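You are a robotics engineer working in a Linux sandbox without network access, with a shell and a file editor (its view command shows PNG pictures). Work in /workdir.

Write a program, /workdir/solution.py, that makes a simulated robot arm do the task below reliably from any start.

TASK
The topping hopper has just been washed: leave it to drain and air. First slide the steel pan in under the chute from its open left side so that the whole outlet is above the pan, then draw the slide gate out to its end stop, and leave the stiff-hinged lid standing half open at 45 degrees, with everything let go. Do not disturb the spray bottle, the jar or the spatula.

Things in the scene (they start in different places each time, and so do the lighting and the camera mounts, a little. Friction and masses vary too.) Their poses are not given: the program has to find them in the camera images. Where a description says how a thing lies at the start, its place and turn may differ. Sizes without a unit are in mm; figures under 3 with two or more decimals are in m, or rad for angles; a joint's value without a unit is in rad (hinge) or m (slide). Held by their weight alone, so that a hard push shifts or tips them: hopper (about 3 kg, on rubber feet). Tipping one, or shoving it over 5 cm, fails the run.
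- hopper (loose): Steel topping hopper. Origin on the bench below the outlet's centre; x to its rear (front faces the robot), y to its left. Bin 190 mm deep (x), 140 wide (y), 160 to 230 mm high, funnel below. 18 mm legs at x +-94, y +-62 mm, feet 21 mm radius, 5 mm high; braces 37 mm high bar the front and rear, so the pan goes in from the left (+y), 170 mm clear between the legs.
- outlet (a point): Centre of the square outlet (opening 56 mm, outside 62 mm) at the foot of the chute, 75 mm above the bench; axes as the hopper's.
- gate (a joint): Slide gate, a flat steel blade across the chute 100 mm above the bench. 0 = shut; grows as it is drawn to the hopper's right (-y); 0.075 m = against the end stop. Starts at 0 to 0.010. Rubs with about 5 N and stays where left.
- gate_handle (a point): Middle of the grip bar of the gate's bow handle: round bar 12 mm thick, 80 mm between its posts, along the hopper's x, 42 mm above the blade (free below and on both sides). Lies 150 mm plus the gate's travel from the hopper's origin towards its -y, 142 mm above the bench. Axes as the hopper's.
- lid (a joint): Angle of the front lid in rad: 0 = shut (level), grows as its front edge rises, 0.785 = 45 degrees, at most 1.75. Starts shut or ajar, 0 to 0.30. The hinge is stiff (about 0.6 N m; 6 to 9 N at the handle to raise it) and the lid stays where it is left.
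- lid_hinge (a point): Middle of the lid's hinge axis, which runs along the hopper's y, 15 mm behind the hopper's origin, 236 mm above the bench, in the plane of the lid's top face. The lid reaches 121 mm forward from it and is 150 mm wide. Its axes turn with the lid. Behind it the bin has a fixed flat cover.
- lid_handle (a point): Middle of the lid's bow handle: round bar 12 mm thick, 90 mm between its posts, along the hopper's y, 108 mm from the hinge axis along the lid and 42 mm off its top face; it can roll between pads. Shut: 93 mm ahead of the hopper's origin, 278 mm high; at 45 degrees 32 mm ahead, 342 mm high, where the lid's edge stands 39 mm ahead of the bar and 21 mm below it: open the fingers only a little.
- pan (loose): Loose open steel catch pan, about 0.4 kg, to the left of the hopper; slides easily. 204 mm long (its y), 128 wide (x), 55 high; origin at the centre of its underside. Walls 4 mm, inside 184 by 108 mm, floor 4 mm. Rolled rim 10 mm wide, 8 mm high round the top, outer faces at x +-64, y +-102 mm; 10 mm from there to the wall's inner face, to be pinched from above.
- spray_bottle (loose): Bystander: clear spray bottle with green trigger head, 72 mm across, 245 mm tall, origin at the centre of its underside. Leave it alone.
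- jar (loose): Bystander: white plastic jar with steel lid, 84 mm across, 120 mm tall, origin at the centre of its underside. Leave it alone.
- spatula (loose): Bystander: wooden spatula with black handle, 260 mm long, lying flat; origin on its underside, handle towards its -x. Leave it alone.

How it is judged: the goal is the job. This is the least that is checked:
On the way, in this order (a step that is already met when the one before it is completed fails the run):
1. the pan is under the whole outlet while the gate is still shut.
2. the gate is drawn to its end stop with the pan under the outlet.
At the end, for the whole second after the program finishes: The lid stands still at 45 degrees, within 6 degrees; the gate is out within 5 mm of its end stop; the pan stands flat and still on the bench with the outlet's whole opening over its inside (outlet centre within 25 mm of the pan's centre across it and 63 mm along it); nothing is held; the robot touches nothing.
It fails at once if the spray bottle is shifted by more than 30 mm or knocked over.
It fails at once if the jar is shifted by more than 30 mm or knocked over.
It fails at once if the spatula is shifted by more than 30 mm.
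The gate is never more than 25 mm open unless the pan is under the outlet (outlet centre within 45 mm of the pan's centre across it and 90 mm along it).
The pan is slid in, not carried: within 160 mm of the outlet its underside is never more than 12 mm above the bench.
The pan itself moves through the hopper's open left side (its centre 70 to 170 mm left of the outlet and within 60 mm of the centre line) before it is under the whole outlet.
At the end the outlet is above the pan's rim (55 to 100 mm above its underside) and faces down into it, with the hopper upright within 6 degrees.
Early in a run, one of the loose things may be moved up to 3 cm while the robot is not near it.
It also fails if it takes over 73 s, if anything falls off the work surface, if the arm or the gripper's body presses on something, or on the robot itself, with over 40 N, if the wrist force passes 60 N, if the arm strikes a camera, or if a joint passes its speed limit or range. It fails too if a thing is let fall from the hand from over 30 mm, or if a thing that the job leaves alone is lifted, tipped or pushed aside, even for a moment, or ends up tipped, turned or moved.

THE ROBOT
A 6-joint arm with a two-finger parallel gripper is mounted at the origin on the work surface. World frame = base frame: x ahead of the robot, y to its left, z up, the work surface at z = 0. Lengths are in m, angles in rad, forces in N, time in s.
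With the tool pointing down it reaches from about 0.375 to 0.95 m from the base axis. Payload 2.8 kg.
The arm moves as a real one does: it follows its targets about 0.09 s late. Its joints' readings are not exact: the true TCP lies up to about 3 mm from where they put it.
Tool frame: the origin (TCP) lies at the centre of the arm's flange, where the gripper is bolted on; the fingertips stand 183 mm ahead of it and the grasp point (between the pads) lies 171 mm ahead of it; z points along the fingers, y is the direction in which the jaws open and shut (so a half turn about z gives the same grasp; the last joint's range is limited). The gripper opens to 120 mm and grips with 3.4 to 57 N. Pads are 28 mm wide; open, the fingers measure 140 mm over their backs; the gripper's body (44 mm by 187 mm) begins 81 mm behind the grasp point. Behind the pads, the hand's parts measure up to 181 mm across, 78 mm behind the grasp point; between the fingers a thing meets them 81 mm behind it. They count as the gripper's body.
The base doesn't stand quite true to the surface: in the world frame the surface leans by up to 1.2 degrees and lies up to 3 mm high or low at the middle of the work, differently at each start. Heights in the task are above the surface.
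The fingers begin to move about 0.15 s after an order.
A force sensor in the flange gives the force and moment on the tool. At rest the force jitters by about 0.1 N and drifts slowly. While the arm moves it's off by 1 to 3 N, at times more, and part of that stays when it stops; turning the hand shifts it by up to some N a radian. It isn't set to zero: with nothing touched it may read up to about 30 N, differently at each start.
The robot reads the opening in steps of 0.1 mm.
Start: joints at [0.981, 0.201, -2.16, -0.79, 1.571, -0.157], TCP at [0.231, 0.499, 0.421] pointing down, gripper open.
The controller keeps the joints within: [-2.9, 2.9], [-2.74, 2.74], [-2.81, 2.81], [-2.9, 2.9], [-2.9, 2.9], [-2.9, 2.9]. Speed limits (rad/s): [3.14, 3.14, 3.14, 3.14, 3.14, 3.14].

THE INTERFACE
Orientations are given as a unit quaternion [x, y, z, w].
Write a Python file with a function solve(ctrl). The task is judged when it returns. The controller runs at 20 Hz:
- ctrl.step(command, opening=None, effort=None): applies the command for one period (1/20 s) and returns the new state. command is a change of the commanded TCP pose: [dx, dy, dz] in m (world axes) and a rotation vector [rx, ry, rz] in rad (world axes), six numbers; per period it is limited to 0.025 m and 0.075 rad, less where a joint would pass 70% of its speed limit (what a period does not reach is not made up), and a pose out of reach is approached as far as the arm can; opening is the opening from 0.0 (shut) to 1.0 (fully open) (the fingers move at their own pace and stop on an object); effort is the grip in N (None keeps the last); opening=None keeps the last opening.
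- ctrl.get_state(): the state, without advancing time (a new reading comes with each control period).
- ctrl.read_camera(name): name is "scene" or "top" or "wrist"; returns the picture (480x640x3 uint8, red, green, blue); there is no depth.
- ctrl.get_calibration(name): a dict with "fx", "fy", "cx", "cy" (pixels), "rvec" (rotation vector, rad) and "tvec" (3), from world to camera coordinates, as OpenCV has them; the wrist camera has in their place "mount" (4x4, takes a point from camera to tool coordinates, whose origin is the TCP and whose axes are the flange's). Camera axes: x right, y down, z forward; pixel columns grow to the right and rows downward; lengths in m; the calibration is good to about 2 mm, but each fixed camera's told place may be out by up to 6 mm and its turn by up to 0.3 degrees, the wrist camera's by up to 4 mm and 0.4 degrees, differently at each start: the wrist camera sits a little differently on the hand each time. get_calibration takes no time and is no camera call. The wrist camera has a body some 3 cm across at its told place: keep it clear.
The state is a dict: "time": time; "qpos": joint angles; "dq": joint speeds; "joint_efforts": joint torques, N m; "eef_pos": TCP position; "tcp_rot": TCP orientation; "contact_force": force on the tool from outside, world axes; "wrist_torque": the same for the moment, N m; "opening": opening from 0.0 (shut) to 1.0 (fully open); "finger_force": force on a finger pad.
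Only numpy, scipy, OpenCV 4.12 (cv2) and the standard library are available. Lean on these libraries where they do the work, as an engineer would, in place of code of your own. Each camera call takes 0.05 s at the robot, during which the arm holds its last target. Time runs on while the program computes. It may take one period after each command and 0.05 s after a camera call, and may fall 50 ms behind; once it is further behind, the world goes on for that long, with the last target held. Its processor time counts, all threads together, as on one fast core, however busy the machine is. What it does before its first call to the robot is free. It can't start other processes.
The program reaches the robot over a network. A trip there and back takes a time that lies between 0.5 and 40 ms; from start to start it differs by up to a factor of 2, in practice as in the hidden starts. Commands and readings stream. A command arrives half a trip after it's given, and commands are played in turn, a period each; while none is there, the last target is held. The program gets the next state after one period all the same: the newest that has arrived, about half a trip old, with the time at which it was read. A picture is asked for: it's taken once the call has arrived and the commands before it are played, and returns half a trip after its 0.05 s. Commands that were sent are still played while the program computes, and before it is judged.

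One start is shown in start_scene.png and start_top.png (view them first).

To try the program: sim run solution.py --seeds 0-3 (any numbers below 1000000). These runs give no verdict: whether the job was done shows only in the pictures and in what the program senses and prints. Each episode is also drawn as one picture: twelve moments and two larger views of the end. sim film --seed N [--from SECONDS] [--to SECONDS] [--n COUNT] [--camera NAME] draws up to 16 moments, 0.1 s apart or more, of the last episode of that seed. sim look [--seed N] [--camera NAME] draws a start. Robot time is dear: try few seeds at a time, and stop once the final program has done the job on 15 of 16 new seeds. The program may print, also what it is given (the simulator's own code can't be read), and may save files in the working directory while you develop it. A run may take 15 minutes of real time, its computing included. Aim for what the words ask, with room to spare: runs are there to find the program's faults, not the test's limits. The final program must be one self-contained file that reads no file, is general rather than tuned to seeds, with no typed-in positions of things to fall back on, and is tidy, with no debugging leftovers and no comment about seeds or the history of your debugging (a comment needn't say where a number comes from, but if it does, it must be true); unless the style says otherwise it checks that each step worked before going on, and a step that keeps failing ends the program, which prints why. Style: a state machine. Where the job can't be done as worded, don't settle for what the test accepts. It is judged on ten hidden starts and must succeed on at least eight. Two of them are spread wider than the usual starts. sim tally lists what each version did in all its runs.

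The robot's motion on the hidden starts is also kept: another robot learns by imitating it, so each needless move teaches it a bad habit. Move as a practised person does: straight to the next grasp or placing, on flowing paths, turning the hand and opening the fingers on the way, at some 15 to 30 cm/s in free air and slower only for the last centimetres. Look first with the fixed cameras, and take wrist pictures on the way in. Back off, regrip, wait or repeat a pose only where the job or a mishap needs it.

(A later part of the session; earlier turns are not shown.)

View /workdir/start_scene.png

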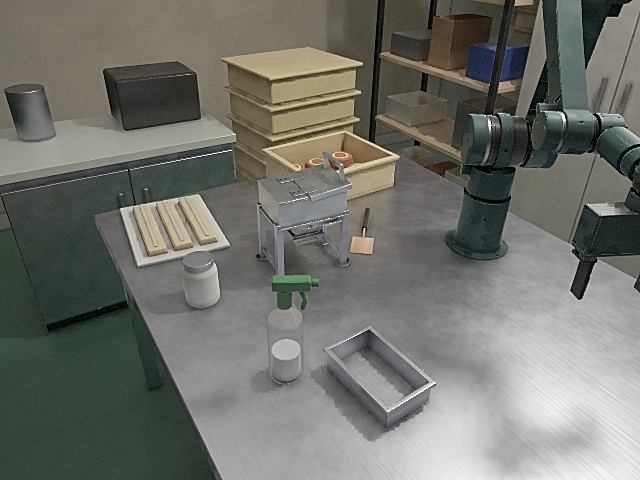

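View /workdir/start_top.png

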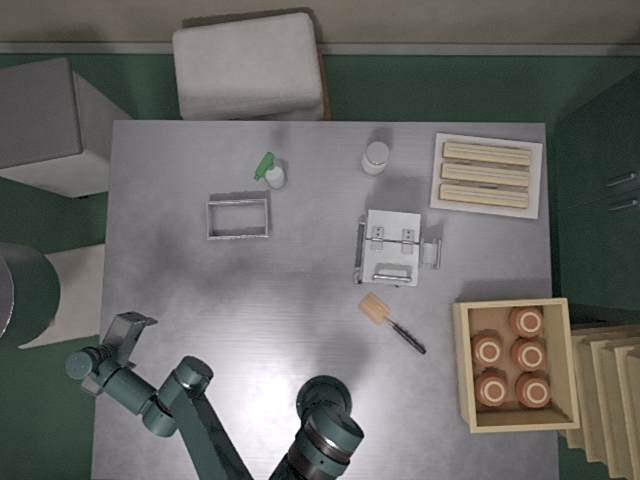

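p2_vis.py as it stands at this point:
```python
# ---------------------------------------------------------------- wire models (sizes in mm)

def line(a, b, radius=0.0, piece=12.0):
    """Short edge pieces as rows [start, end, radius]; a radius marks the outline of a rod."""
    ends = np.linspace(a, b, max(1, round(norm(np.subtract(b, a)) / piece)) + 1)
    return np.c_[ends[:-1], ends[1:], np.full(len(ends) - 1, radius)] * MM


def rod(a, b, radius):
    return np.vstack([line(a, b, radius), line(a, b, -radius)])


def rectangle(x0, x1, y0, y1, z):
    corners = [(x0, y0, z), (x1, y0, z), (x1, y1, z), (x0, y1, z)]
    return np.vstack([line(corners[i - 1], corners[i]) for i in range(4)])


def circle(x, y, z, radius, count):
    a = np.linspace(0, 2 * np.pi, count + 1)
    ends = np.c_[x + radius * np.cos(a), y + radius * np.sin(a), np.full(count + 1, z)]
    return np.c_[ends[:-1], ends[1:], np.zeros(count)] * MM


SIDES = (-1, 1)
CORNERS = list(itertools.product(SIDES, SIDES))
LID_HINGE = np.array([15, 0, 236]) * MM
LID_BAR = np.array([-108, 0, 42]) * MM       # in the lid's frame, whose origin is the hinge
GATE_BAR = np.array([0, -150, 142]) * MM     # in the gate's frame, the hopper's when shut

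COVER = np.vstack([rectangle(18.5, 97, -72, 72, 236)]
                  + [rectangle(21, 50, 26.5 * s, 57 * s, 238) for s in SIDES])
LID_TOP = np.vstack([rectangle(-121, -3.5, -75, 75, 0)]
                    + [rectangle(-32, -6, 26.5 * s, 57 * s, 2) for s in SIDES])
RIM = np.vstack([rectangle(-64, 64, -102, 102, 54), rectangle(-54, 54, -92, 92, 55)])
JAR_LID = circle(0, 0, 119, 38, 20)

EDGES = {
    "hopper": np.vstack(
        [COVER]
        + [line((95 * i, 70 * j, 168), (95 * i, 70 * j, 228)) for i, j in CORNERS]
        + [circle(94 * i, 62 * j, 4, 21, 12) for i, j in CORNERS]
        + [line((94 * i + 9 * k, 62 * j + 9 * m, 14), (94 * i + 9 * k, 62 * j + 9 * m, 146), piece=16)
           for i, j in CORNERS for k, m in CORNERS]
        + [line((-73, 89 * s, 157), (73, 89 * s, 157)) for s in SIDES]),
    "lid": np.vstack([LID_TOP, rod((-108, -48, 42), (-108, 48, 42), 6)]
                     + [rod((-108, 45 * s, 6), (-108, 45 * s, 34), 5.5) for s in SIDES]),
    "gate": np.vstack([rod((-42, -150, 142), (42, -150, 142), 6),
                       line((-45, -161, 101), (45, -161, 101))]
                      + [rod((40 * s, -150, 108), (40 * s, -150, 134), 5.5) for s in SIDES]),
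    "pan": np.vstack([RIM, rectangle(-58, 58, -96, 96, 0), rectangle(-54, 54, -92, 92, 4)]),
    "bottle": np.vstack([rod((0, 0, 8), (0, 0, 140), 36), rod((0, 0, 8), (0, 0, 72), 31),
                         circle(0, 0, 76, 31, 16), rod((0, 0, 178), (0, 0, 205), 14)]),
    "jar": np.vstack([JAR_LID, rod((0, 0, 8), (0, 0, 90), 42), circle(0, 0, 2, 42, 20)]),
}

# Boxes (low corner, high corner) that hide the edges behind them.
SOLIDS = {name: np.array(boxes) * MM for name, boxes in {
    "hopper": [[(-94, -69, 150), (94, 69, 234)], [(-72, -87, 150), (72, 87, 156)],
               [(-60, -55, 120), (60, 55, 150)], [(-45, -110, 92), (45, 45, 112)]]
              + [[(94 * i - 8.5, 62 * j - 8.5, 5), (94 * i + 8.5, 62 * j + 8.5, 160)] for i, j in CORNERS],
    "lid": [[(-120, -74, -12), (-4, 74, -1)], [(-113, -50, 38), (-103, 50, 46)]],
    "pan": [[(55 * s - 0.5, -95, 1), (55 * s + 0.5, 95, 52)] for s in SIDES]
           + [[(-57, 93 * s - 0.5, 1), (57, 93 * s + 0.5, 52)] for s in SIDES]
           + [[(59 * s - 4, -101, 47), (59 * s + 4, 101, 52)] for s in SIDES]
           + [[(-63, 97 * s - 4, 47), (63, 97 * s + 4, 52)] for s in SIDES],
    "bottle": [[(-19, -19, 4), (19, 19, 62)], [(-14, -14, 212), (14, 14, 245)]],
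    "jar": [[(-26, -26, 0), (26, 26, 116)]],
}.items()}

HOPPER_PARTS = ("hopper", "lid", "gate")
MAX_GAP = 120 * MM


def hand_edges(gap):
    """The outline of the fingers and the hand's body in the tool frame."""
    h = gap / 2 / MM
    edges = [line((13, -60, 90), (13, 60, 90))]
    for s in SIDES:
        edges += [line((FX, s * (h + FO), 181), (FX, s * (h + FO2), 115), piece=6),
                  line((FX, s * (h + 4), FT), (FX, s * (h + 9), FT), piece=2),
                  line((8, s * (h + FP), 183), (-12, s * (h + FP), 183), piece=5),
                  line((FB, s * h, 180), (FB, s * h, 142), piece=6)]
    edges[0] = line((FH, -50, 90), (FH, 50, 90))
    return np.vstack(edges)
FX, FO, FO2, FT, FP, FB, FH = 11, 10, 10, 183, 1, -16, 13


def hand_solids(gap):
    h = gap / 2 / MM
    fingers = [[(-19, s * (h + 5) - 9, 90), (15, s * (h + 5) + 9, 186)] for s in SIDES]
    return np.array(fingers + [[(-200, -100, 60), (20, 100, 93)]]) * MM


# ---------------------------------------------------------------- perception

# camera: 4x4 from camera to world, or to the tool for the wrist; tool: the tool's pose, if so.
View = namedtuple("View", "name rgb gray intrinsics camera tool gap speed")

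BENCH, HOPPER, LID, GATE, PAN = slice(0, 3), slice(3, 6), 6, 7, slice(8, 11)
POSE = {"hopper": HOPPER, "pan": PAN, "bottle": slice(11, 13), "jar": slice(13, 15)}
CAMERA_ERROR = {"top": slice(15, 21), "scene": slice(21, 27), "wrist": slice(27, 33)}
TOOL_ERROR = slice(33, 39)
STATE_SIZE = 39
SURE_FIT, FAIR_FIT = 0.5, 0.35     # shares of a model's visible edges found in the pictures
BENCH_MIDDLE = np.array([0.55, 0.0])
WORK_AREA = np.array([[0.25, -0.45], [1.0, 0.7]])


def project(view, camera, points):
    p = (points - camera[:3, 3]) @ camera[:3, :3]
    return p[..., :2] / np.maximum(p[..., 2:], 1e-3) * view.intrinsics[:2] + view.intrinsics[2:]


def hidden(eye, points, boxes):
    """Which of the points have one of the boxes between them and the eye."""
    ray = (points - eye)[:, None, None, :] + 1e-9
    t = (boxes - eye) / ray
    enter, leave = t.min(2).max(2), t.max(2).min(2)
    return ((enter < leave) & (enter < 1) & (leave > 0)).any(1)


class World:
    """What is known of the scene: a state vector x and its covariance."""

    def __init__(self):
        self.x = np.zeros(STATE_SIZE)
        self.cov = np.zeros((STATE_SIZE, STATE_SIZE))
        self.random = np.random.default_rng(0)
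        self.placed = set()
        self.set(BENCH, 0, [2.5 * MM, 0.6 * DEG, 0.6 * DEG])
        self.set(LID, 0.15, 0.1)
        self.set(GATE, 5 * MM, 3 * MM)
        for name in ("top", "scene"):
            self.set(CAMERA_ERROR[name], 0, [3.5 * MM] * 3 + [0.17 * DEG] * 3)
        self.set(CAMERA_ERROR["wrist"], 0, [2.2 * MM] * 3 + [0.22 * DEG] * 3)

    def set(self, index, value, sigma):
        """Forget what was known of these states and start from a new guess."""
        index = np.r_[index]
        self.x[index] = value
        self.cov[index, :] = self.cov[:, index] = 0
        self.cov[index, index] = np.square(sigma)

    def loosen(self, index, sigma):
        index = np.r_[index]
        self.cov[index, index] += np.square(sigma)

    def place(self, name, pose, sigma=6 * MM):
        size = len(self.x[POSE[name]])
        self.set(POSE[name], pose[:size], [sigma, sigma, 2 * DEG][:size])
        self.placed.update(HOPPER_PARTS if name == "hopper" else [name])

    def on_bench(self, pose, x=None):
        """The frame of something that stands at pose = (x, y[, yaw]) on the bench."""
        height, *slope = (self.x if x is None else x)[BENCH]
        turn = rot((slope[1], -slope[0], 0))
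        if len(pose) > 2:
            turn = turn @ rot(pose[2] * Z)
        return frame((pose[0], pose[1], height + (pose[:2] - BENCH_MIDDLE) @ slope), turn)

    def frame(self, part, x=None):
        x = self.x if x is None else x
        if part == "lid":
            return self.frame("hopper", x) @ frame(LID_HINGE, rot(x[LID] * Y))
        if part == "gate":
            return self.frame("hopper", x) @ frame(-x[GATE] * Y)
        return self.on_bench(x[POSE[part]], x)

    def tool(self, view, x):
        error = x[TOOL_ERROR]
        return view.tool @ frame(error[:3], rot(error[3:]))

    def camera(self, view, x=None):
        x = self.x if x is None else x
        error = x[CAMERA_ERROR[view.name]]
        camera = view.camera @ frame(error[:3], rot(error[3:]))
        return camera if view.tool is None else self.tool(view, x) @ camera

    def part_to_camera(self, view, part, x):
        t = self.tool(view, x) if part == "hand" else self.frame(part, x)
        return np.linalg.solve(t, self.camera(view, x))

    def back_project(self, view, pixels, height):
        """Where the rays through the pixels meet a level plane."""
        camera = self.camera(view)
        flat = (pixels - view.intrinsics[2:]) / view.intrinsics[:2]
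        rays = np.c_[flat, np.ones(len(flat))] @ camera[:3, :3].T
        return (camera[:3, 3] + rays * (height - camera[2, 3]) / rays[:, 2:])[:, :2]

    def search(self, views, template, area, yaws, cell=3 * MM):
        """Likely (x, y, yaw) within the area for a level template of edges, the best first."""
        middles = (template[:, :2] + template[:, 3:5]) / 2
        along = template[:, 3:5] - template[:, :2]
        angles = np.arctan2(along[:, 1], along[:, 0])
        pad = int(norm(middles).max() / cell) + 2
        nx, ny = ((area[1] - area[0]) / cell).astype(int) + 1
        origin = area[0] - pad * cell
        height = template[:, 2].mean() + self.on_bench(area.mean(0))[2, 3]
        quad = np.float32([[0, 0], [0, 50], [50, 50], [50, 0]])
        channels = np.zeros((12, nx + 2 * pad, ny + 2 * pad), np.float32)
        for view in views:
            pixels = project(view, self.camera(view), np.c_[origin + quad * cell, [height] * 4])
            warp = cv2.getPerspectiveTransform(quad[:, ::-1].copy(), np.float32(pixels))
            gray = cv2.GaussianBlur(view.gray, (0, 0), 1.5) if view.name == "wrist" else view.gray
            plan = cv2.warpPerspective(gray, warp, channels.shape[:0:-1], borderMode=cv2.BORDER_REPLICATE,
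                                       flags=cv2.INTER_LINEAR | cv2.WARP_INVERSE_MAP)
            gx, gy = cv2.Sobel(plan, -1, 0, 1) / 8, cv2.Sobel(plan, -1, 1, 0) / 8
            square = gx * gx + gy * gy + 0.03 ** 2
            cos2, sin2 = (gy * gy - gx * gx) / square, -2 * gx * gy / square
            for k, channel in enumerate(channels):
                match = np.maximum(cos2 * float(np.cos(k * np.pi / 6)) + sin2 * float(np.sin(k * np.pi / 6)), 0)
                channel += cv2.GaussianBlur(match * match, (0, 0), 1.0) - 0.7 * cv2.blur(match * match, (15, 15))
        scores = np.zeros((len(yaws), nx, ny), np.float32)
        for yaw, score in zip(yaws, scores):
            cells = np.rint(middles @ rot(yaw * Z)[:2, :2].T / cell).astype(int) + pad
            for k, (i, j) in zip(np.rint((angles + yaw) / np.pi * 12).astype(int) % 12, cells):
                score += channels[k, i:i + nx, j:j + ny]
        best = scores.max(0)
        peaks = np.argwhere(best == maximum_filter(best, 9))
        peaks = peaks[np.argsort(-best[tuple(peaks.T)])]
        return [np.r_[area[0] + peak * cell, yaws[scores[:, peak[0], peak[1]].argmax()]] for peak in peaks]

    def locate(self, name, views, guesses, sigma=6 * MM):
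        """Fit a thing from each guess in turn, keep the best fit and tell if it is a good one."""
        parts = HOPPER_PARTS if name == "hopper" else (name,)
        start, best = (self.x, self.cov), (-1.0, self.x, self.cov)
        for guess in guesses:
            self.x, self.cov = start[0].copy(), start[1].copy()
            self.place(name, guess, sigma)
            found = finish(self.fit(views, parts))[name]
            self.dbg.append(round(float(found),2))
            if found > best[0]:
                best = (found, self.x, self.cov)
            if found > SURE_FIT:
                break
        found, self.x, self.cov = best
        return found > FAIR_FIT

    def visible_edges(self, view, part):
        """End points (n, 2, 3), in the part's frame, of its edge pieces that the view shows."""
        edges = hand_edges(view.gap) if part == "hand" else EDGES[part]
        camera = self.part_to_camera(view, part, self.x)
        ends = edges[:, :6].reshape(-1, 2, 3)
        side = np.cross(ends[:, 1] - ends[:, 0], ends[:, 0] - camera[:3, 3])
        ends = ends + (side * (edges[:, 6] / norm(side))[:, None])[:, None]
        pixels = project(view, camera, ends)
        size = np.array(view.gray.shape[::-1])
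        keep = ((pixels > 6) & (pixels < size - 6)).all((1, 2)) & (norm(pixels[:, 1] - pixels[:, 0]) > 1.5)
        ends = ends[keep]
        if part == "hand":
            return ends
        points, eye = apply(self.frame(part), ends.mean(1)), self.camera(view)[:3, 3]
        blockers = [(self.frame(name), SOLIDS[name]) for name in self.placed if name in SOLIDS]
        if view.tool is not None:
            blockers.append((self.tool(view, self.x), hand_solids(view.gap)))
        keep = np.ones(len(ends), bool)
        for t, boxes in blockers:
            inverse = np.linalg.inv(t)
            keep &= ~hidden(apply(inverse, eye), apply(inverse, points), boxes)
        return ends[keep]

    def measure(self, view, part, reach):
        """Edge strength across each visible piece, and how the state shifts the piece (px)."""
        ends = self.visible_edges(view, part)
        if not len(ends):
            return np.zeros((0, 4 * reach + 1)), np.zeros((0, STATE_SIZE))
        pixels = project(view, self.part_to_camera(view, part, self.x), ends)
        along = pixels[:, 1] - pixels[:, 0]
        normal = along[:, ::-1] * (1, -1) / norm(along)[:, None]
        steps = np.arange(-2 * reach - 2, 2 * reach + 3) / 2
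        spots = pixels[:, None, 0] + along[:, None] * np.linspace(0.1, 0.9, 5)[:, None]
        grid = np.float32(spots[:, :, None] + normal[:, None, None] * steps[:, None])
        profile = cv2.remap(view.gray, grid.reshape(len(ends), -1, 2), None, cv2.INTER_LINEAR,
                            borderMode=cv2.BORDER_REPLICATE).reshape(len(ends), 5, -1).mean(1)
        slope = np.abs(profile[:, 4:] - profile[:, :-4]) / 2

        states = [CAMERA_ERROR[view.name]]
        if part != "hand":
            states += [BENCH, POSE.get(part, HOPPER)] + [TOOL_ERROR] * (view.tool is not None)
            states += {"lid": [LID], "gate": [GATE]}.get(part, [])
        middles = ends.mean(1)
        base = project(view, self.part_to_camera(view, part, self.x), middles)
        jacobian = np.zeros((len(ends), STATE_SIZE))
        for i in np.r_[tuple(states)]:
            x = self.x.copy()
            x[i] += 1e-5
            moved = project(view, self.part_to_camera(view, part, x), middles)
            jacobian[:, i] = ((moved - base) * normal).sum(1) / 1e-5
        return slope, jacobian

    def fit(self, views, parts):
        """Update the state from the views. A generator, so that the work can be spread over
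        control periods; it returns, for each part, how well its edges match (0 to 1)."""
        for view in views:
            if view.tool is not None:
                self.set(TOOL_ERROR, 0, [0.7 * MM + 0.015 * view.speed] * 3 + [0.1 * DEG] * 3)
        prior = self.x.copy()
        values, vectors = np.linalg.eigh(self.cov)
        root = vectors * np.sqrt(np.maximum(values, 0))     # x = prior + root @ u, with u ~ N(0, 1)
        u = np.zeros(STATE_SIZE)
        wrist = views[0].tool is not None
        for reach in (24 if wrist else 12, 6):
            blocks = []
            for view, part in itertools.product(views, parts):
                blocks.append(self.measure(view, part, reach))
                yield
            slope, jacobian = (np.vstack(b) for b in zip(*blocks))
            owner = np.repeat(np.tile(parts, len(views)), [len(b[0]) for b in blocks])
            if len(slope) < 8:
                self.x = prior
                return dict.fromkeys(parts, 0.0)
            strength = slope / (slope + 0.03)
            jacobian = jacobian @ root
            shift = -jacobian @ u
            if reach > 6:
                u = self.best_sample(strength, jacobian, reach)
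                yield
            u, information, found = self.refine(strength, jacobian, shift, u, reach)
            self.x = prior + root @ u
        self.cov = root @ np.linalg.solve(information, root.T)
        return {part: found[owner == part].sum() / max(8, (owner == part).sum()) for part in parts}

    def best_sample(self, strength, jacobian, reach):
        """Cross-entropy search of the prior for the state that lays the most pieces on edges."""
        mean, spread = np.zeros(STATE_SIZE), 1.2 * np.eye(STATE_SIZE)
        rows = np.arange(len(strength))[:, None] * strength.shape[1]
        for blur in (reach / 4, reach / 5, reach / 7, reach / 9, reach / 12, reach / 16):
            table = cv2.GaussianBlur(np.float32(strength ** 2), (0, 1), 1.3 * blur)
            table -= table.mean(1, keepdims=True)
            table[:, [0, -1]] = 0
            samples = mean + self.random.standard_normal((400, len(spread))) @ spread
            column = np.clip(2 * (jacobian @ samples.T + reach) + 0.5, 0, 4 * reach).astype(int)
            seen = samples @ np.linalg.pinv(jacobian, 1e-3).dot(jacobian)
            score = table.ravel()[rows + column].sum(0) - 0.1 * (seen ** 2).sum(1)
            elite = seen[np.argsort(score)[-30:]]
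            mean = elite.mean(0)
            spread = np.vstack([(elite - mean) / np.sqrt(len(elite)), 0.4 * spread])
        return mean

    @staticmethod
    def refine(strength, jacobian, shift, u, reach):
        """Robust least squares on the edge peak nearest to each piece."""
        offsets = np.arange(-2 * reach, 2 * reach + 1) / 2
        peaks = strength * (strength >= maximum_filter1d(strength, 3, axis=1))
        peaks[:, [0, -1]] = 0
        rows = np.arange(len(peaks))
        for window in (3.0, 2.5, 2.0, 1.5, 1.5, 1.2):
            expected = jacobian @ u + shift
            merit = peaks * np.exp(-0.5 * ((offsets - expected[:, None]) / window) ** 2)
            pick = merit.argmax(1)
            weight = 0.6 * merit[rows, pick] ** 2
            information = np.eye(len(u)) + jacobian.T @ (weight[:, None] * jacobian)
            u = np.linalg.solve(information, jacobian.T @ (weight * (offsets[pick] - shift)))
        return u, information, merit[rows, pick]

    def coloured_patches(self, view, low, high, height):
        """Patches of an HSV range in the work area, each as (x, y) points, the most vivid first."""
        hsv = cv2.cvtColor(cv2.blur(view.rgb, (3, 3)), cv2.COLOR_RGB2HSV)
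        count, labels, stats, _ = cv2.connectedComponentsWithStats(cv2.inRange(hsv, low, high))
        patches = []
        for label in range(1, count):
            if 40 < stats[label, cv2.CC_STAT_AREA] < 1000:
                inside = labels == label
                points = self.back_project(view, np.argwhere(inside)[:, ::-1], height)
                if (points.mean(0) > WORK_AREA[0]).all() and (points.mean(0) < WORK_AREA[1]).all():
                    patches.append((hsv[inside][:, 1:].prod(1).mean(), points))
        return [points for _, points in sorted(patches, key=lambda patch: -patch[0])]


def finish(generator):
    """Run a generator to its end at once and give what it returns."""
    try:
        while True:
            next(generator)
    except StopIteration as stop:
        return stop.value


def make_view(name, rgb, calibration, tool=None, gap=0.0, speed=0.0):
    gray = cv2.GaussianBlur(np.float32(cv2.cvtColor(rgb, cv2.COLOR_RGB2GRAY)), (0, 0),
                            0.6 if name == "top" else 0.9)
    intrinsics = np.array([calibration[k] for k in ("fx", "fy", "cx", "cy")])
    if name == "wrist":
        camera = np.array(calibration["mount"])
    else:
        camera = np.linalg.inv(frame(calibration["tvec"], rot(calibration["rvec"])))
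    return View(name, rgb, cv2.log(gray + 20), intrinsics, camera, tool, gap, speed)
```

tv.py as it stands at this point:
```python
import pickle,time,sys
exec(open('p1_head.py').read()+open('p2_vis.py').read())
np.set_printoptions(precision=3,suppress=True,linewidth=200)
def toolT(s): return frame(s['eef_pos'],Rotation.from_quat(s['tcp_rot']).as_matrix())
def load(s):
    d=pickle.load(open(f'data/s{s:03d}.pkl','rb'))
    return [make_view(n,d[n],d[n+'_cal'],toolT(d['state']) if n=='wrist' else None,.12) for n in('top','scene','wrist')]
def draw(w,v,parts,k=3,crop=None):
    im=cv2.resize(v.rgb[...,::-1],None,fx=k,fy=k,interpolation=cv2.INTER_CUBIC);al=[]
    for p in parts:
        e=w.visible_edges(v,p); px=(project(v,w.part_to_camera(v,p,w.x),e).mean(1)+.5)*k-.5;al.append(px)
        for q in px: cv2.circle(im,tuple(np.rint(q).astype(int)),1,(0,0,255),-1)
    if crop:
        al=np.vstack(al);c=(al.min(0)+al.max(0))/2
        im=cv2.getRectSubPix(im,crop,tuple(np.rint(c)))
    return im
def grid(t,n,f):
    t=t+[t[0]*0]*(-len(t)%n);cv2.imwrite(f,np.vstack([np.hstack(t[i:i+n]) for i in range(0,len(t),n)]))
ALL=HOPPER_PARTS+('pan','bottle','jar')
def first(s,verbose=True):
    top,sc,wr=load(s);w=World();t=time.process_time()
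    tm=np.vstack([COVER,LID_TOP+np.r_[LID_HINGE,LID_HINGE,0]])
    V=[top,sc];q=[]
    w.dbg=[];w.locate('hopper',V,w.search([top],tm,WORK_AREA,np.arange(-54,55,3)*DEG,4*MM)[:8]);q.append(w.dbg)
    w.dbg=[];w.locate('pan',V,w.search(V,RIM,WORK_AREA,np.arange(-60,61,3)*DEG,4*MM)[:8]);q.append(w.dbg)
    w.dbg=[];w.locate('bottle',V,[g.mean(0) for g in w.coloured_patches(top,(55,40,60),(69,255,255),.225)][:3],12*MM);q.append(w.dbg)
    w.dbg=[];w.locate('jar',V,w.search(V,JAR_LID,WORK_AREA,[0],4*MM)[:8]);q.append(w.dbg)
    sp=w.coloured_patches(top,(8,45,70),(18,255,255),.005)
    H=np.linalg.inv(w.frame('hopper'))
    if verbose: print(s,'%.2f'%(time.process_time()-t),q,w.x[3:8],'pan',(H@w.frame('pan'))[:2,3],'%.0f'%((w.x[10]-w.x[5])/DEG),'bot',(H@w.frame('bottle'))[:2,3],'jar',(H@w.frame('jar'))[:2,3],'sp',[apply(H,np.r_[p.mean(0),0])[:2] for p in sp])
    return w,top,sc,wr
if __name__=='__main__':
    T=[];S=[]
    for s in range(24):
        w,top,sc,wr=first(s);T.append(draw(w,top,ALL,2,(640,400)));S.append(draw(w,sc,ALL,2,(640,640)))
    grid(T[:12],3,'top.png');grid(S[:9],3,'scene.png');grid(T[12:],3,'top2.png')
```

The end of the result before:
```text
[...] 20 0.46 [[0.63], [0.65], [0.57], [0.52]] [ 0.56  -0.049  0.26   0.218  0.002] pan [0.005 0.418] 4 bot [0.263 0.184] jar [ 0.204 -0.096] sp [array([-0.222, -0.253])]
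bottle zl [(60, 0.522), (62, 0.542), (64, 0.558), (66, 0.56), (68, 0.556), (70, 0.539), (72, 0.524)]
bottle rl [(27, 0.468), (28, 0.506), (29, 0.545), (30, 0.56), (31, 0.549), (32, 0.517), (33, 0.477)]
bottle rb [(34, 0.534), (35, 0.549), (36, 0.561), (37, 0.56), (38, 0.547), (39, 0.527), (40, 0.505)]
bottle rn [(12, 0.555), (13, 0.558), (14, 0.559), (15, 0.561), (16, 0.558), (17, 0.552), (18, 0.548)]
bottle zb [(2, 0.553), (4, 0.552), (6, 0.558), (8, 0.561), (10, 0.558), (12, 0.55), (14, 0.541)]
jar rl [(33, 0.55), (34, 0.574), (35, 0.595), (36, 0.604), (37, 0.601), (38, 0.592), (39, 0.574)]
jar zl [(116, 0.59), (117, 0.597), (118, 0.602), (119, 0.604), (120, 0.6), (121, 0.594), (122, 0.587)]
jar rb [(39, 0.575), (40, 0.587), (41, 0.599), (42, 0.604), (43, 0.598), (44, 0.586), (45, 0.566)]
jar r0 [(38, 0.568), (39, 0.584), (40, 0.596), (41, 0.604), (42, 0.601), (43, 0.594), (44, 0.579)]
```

```bash
cd /workdir; python3 - <<'E'
s=open('p2_vis.py').read()
a=s.index('    "bottle": np.vstack');b=s.index('}\n\n# Boxes')
s=s[:a]+'''    "bottle": np.vstack([LIQUID, circle(0, 0, 8, 30, 16), rod((0, 0, 10), (0, 0, 62), 30),
                         rod((0, 0, 8), (0, 0, 130), 36), rod((0, 0, 178), (0, 0, 198), 15)]),
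    "jar": np.vstack([JAR_LID, rod((0, 0, 8), (0, 0, 85), 42), circle(0, 0, 3, 41, 20)]),
'''+s[b:]
s=s.replace("JAR_LID = circle(0, 0, 119, 38, 20)","JAR_LID = circle(0, 0, 119, 36.5, 20)\nLIQUID = circle(0, 0, 66, 30, 16)")
s=s.replace('''            if reach > 6:
                u = self.best_sample(strength, jacobian, reach)
                yield
            u, information, found = self.refine(strength, jacobian, shift, u, reach)
''','''            starts = [u]
            if reach > 6:
                for blur in (3.0, 2.0, 1.2, 1.2):
                    starts.append(self.best_sample(strength, jacobian, reach, blur * reach / 12))
                    yield
            fits = [self.refine(strength, jacobian, shift, start, reach) for start in starts]
            u, information, found = max(fits, key=lambda fit: fit[2].sum() - 0.15 * fit[0] @ fit[0])
''')
a=s.index('    def best_sample');b=s.index('    @staticmethod')
s=s[:a]+'''    def best_sample(self, strength, jacobian, reach, first_blur):
        """Cross-entropy search of the prior for the state that lays the most pieces on edges."""
        values, vectors = np.linalg.eigh(jacobian.T @ jacobian)
        basis = vectors[:, values > min(2.0, values.max() / 2)]
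        shifts = np.float32(2 * jacobian @ basis)
        mean, spread = np.zeros(basis.shape[1]), 1.3 * np.eye(basis.shape[1])
        rows = np.arange(len(strength), dtype=np.int32)[:, None] * strength.shape[1]
        for blur in np.geomspace(first_blur, 0.6, 7):
            table = cv2.GaussianBlur(np.float32(strength), (0, 1), 1.5 * blur)
            table -= table.mean(1, keepdims=True)
            table[:, [0, -1]] = 0
            samples = np.float32(mean + self.random.standard_normal((300, len(spread))) @ spread)
            columns = np.clip(shifts @ samples.T + (2 * reach + 0.5), 0, 4 * reach).astype(np.int32)
            score = table.take(rows + columns).sum(0) - 0.1 * (samples ** 2).sum(1)
            elite = samples[np.argsort(score)[-20:]]
            mean = elite.mean(0)
            spread = np.vstack([(elite - mean) / np.sqrt(len(elite)), 0.4 * spread])
        return basis @ mean

'''+s[b:]
s=s.replace("for peak in peaks]","for peak in peaks[:12]]")
open('p2_vis.py','w').write(s)
s=open('tv.py').read()
s=s.replace("def first(s,verbose=True):\n    top,sc,wr=load(s);w=World();","def first(s,verbose=True,rs=0):\n    top,sc,wr=load(s);w=World();w.random=np.random.default_rng(rs);")
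s=s.replace("[g.mean(0) for g in w.coloured_patches(top,(55,40,60),(69,255,255),.225)][:3]","[g.mean(0) for v in V for g in w.coloured_patches(v,(55,40,60),(69,255,255),.22)[:1]]+w.search(V,LIQUID,WORK_AREA,[0],4*MM)[:4]")
open('tv.py','w').write(s)
E
cat > rep.py <<'E'
from tv import *
for s in range(24):
    r=[]
    for k in range(4):
        w=first(s,False,k)[0];H=np.linalg.inv(w.frame('hopper'))
        r.append(np.r_[w.x[3:5]*1e3,w.x[5:7]/DEG,(H@w.frame('pan'))[:2,3]*1e3,w.x[10]/DEG,(H@w.frame('bottle'))[:2,3]*1e3,(H@w.frame('jar'))[:2,3]*1e3,w.frame('pan')[2,3]*1e3])
    print(s,np.ptp(r,axis=0).round(1))
E
export OPENBLAS_NUM_THREADS=1; python3 tv.py | cut -c1-170; python3 rep.py
```

```text
0 0.59 [[0.58], [0.55], [0.52], [0.63]] [ 0.506 -0.116  0.091  0.177  0.008] pan [0.123 0.457] 4 bot [0.257 0.25 ] jar [ 0.296 -0.066] sp [array([-0.084, -0.222])]
1 0.55 [[0.53], [0.63], [0.55], [0.65]] [ 0.68  -0.025 -0.102  0.184  0.003] pan [-0.199  0.234] 2 bot [0.046 0.195] jar [ 0.198 -0.151] sp [array([-0.225, -0.352])]
2 0.79 [[0.55], [0.58], [0.54], [0.38, 0.24, 0.2, 0.42, 0.38, 0.27, 0.36, 0.35]] [ 0.581 -0.022  0.112  0.09   0.006] pan [-0.02   0.369] -24 bot [0.183 0.17 ] jar [-0.33
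3 0.70 [[0.55], [0.54], [0.55], [0.2, 0.38, 0.33, 0.58]] [ 0.599 -0.064 -0.084  0.199  0.002] pan [-0.266  0.366] -9 bot [0.143 0.257] jar [0.19  0.073] sp [array([-0.134
4 0.50 [[0.57], [0.66], [0.52], [0.59]] [ 0.505 -0.077 -0.073  0.285  0.008] pan [-0.019  0.459] -9 bot [0.264 0.291] jar [ 0.307 -0.007] sp [array([-0.085, -0.225])]
5 0.53 [[0.59], [0.63], [0.51], [0.66]] [ 0.629 -0.173 -0.252  0.009  0.008] pan [-0.19   0.496] -4 bot [0.05 0.36] jar [0.14  0.153] sp [array([-0.137, -0.22 ])]
6 0.53 [[0.53], [0.6], [0.51], [0.61]] [ 0.539 -0.013  0.072  0.211  0.004] pan [0.03  0.319] -11 bot [0.256 0.19 ] jar [0.274 0.08 ] sp [array([-0.08, -0.28])]
7 0.59 [[0.55], [0.64], [0.53], [0.57]] [ 0.567 -0.048 -0.31   0.231  0.004] pan [-0.217  0.401] 31 bot [0.08  0.242] jar [0.236 0.004] sp [array([-0.072, -0.277])]
8 0.53 [[0.64], [0.66], [0.6], [0.6]] [ 0.591 -0.101 -0.292  0.057  0.002] pan [-0.181  0.364] 11 bot [0.064 0.325] jar [0.226 0.028] sp [array([-0.073, -0.279])]
9 0.54 [[0.54], [0.58], [0.55], [0.6]] [ 0.579 -0.033 -0.018  0.009  0.004] pan [0.004 0.356] 17 bot [0.188 0.225] jar [0.277 0.049] sp [array([-0.12 , -0.185])]
10 0.37 [[0.59], [0.59], [0.51], [0.6]] [ 0.632 -0.203 -0.443  0.157  0.008] pan [-0.361  0.367] 39 bot [-0.028  0.419] jar [0.043 0.224] sp [array([-0.188, -0.17 ])]
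11 0.41 [[0.55], [0.68], [0.6], [0.31, 0.6]] [ 0.648 -0.156 -0.625  0.319  0.001] pan [-0.503  0.295] 21 bot [-0.113  0.373] jar [0.016 0.159] sp [array([-0.068, -0.259])
12 0.38 [[0.58], [0.64], [0.6], [0.62]] [0.604 0.005 0.172 0.273 0.003] pan [0.028 0.239] -25 bot [0.173 0.163] jar [ 0.163 -0.126] sp [array([-0.263, -0.233]), array([ 0
13 0.51 [[0.22, 0.6], [0.57], [0.56], [0.21, 0.27, 0.36, 0.26, 0.56]] [ 0.604 -0.034 -0.429  0.284  0.007] pan [-0.276  0.374] 5 bot [0.042 0.303] jar [0.213 0.004] sp [a
14 0.35 [[0.52], [0.65], [0.54], [0.59]] [ 0.509 -0.059  0.341  0.124  0.004] pan [0.188 0.213] -11 bot [0.302 0.124] jar [ 0.193 -0.139] sp [array([-0.126, -0.161])]
15 0.36 [[0.53], [0.62], [0.58], [0.53]] [ 0.515 -0.086 -0.525  0.176  0.002] pan [-0.12   0.259] 24 bot [0.045 0.356] jar [0.176 0.156] sp [array([ 0.071, -0.188])]
16 0.37 [[0.64], [0.65], [0.68], [0.67]] [ 0.575 -0.193 -0.036  0.038  0.006] pan [0.001 0.426] 16 bot [0.167 0.376] jar [0.208 0.204] sp [array([-0.105, -0.137]), array(
17 0.36 [[0.57], [0.61], [0.53], [0.64]] [ 0.583 -0.183 -0.017  0.19   0.003] pan [-0.122  0.39 ] 6 bot [0.097 0.362] jar [0.203 0.029] sp [array([-0.183, -0.114])]
18 0.39 [[0.55], [0.56], [0.57], [0.62]] [ 0.555 -0.088  0.091  0.146  0.004] pan [0.008 0.387] -2 bot [0.193 0.306] jar [ 0.228 -0.071] sp [array([-0.123, -0.145])]
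19 0.39 [[0.67], [0.58], [0.6], [0.64]] [ 0.597 -0.028 -0.46   0.107  0.006] pan [-0.291  0.336] 28 bot [0.01  0.277] jar [0.206 0.044] sp [array([-0.01 , -0.263])]
20 0.37 [[0.63], [0.65], [0.59], [0.54]] [ 0.562 -0.048  0.262  0.221  0.002] pan [0.001 0.417] 4 bot [0.254 0.175] jar [ 0.204 -0.095] sp [array([-0.221, -0.251])]
21 0.43 [[0.55], [0.57], [0.2, 0.53], [0.57]] [ 0.643 -0.14  -0.066  0.298  0.008] pan [-0.114  0.427] -12 bot [0.082 0.364] jar [0.188 0.121] sp [array([-0.184, -0.229])
22 0.35 [[0.57], [0.57], [0.52], [0.55]] [ 0.563 -0.097  0.034  0.019  0.007] pan [0.044 0.41 ] 11 bot [0.163 0.264] jar [0.217 0.079] sp [array([-0.119, -0.198]), array(
23 0.37 [[0.59], [0.63], [0.56], [0.65]] [ 0.655 -0.04   0.209  0.219  0.004] pan [-0.012  0.416] -24 bot [0.108 0.234] jar [ 0.117 -0.203] sp [array([-0.276, -0.173]), a
0 [1.4 1.9 0.  0.4 0.5 4.1 0.3 1.2 2.2 0.9 1.1 2.5]
1 [1.2 0.2 0.1 0.3 0.9 1.7 0.1 0.5 2.1 1.  1.  0.7]
2 [  0.5   3.2   0.    0.5   3.6   1.7   1.    0.4   0.1 433.1 441.6   0.7]
3 [1.  2.8 0.1 0.9 4.  0.9 0.2 0.2 1.5 0.2 0.6 0.4]
4 [1.2 1.7 0.1 0.6 1.  1.5 0.1 1.1 0.7 1.  0.8 1.3]
5 [2.3 2.2 0.  0.6 4.2 5.2 0.2 2.2 3.  0.8 1.2 3.6]
6 [0.3 0.  0.  0.3 0.4 0.  0.1 0.3 0.1 0.3 0.1 0.2]
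7 [0.  0.1 0.  0.  0.  0.  0.  0.1 0.1 0.1 0.2 0. ]
8 [0.  0.  0.  0.  0.  0.  0.  0.  0.1 0.  0.1 0. ]
9 [0.2 0.1 0.1 0.3 0.7 0.3 0.1 0.7 0.4 0.2 0.8 0.4]
10 [0.  0.1 0.  0.  0.3 0.2 0.1 0.3 0.1 0.3 0.1 0.1]
11 [0.  0.2 0.1 0.  0.5 0.6 0.  0.5 0.1 0.3 0.2 0.3]
12 [0.1 0.3 0.  0.1 0.2 0.3 0.  0.4 0.5 0.3 0.5 0.2]
13 [0.7 0.8 0.1 0.5 2.9 0.1 0.4 0.4 0.1 0.1 0.5 0.3]
14 [0.1 0.2 0.  0.9 0.7 0.7 0.1 0.9 0.8 1.3 1.7 0.1]
15 [0.1 1.1 0.2 3.4 0.6 0.6 0.  1.1 0.2 0.4 0.8 0.3]
16 [0.  0.1 0.  0.2 0.  0.1 0.  0.2 0.2 0.  0.2 0.2]
17 [0.  0.1 0.  0.1 0.4 0.1 0.2 0.2 0.3 0.1 0.1 0.1]
18 [0.  0.  0.  0.  0.1 0.  0.  0.1 0.  0.  0.1 0. ]
19 [0.2 0.1 0.  0.1 0.1 0.  0.  0.1 0.2 0.1 0.4 0.1]
20 [1.7 0.7 0.1 0.4 4.4 0.7 0.2 1.2 0.7 0.4 0.3 1.6]
21 [0.1 0.2 0.1 0.1 0.7 0.2 0.  0.5 0.2 0.3 0.2 0.3]
22 [0.  0.  0.  0.  0.1 0.1 0.  0.  0.1 0.1 0.1 0.1]
23 [0.  0.  0.  0.  0.1 0.  0.  0.1 0.1 0.  0.1 0. ]
```

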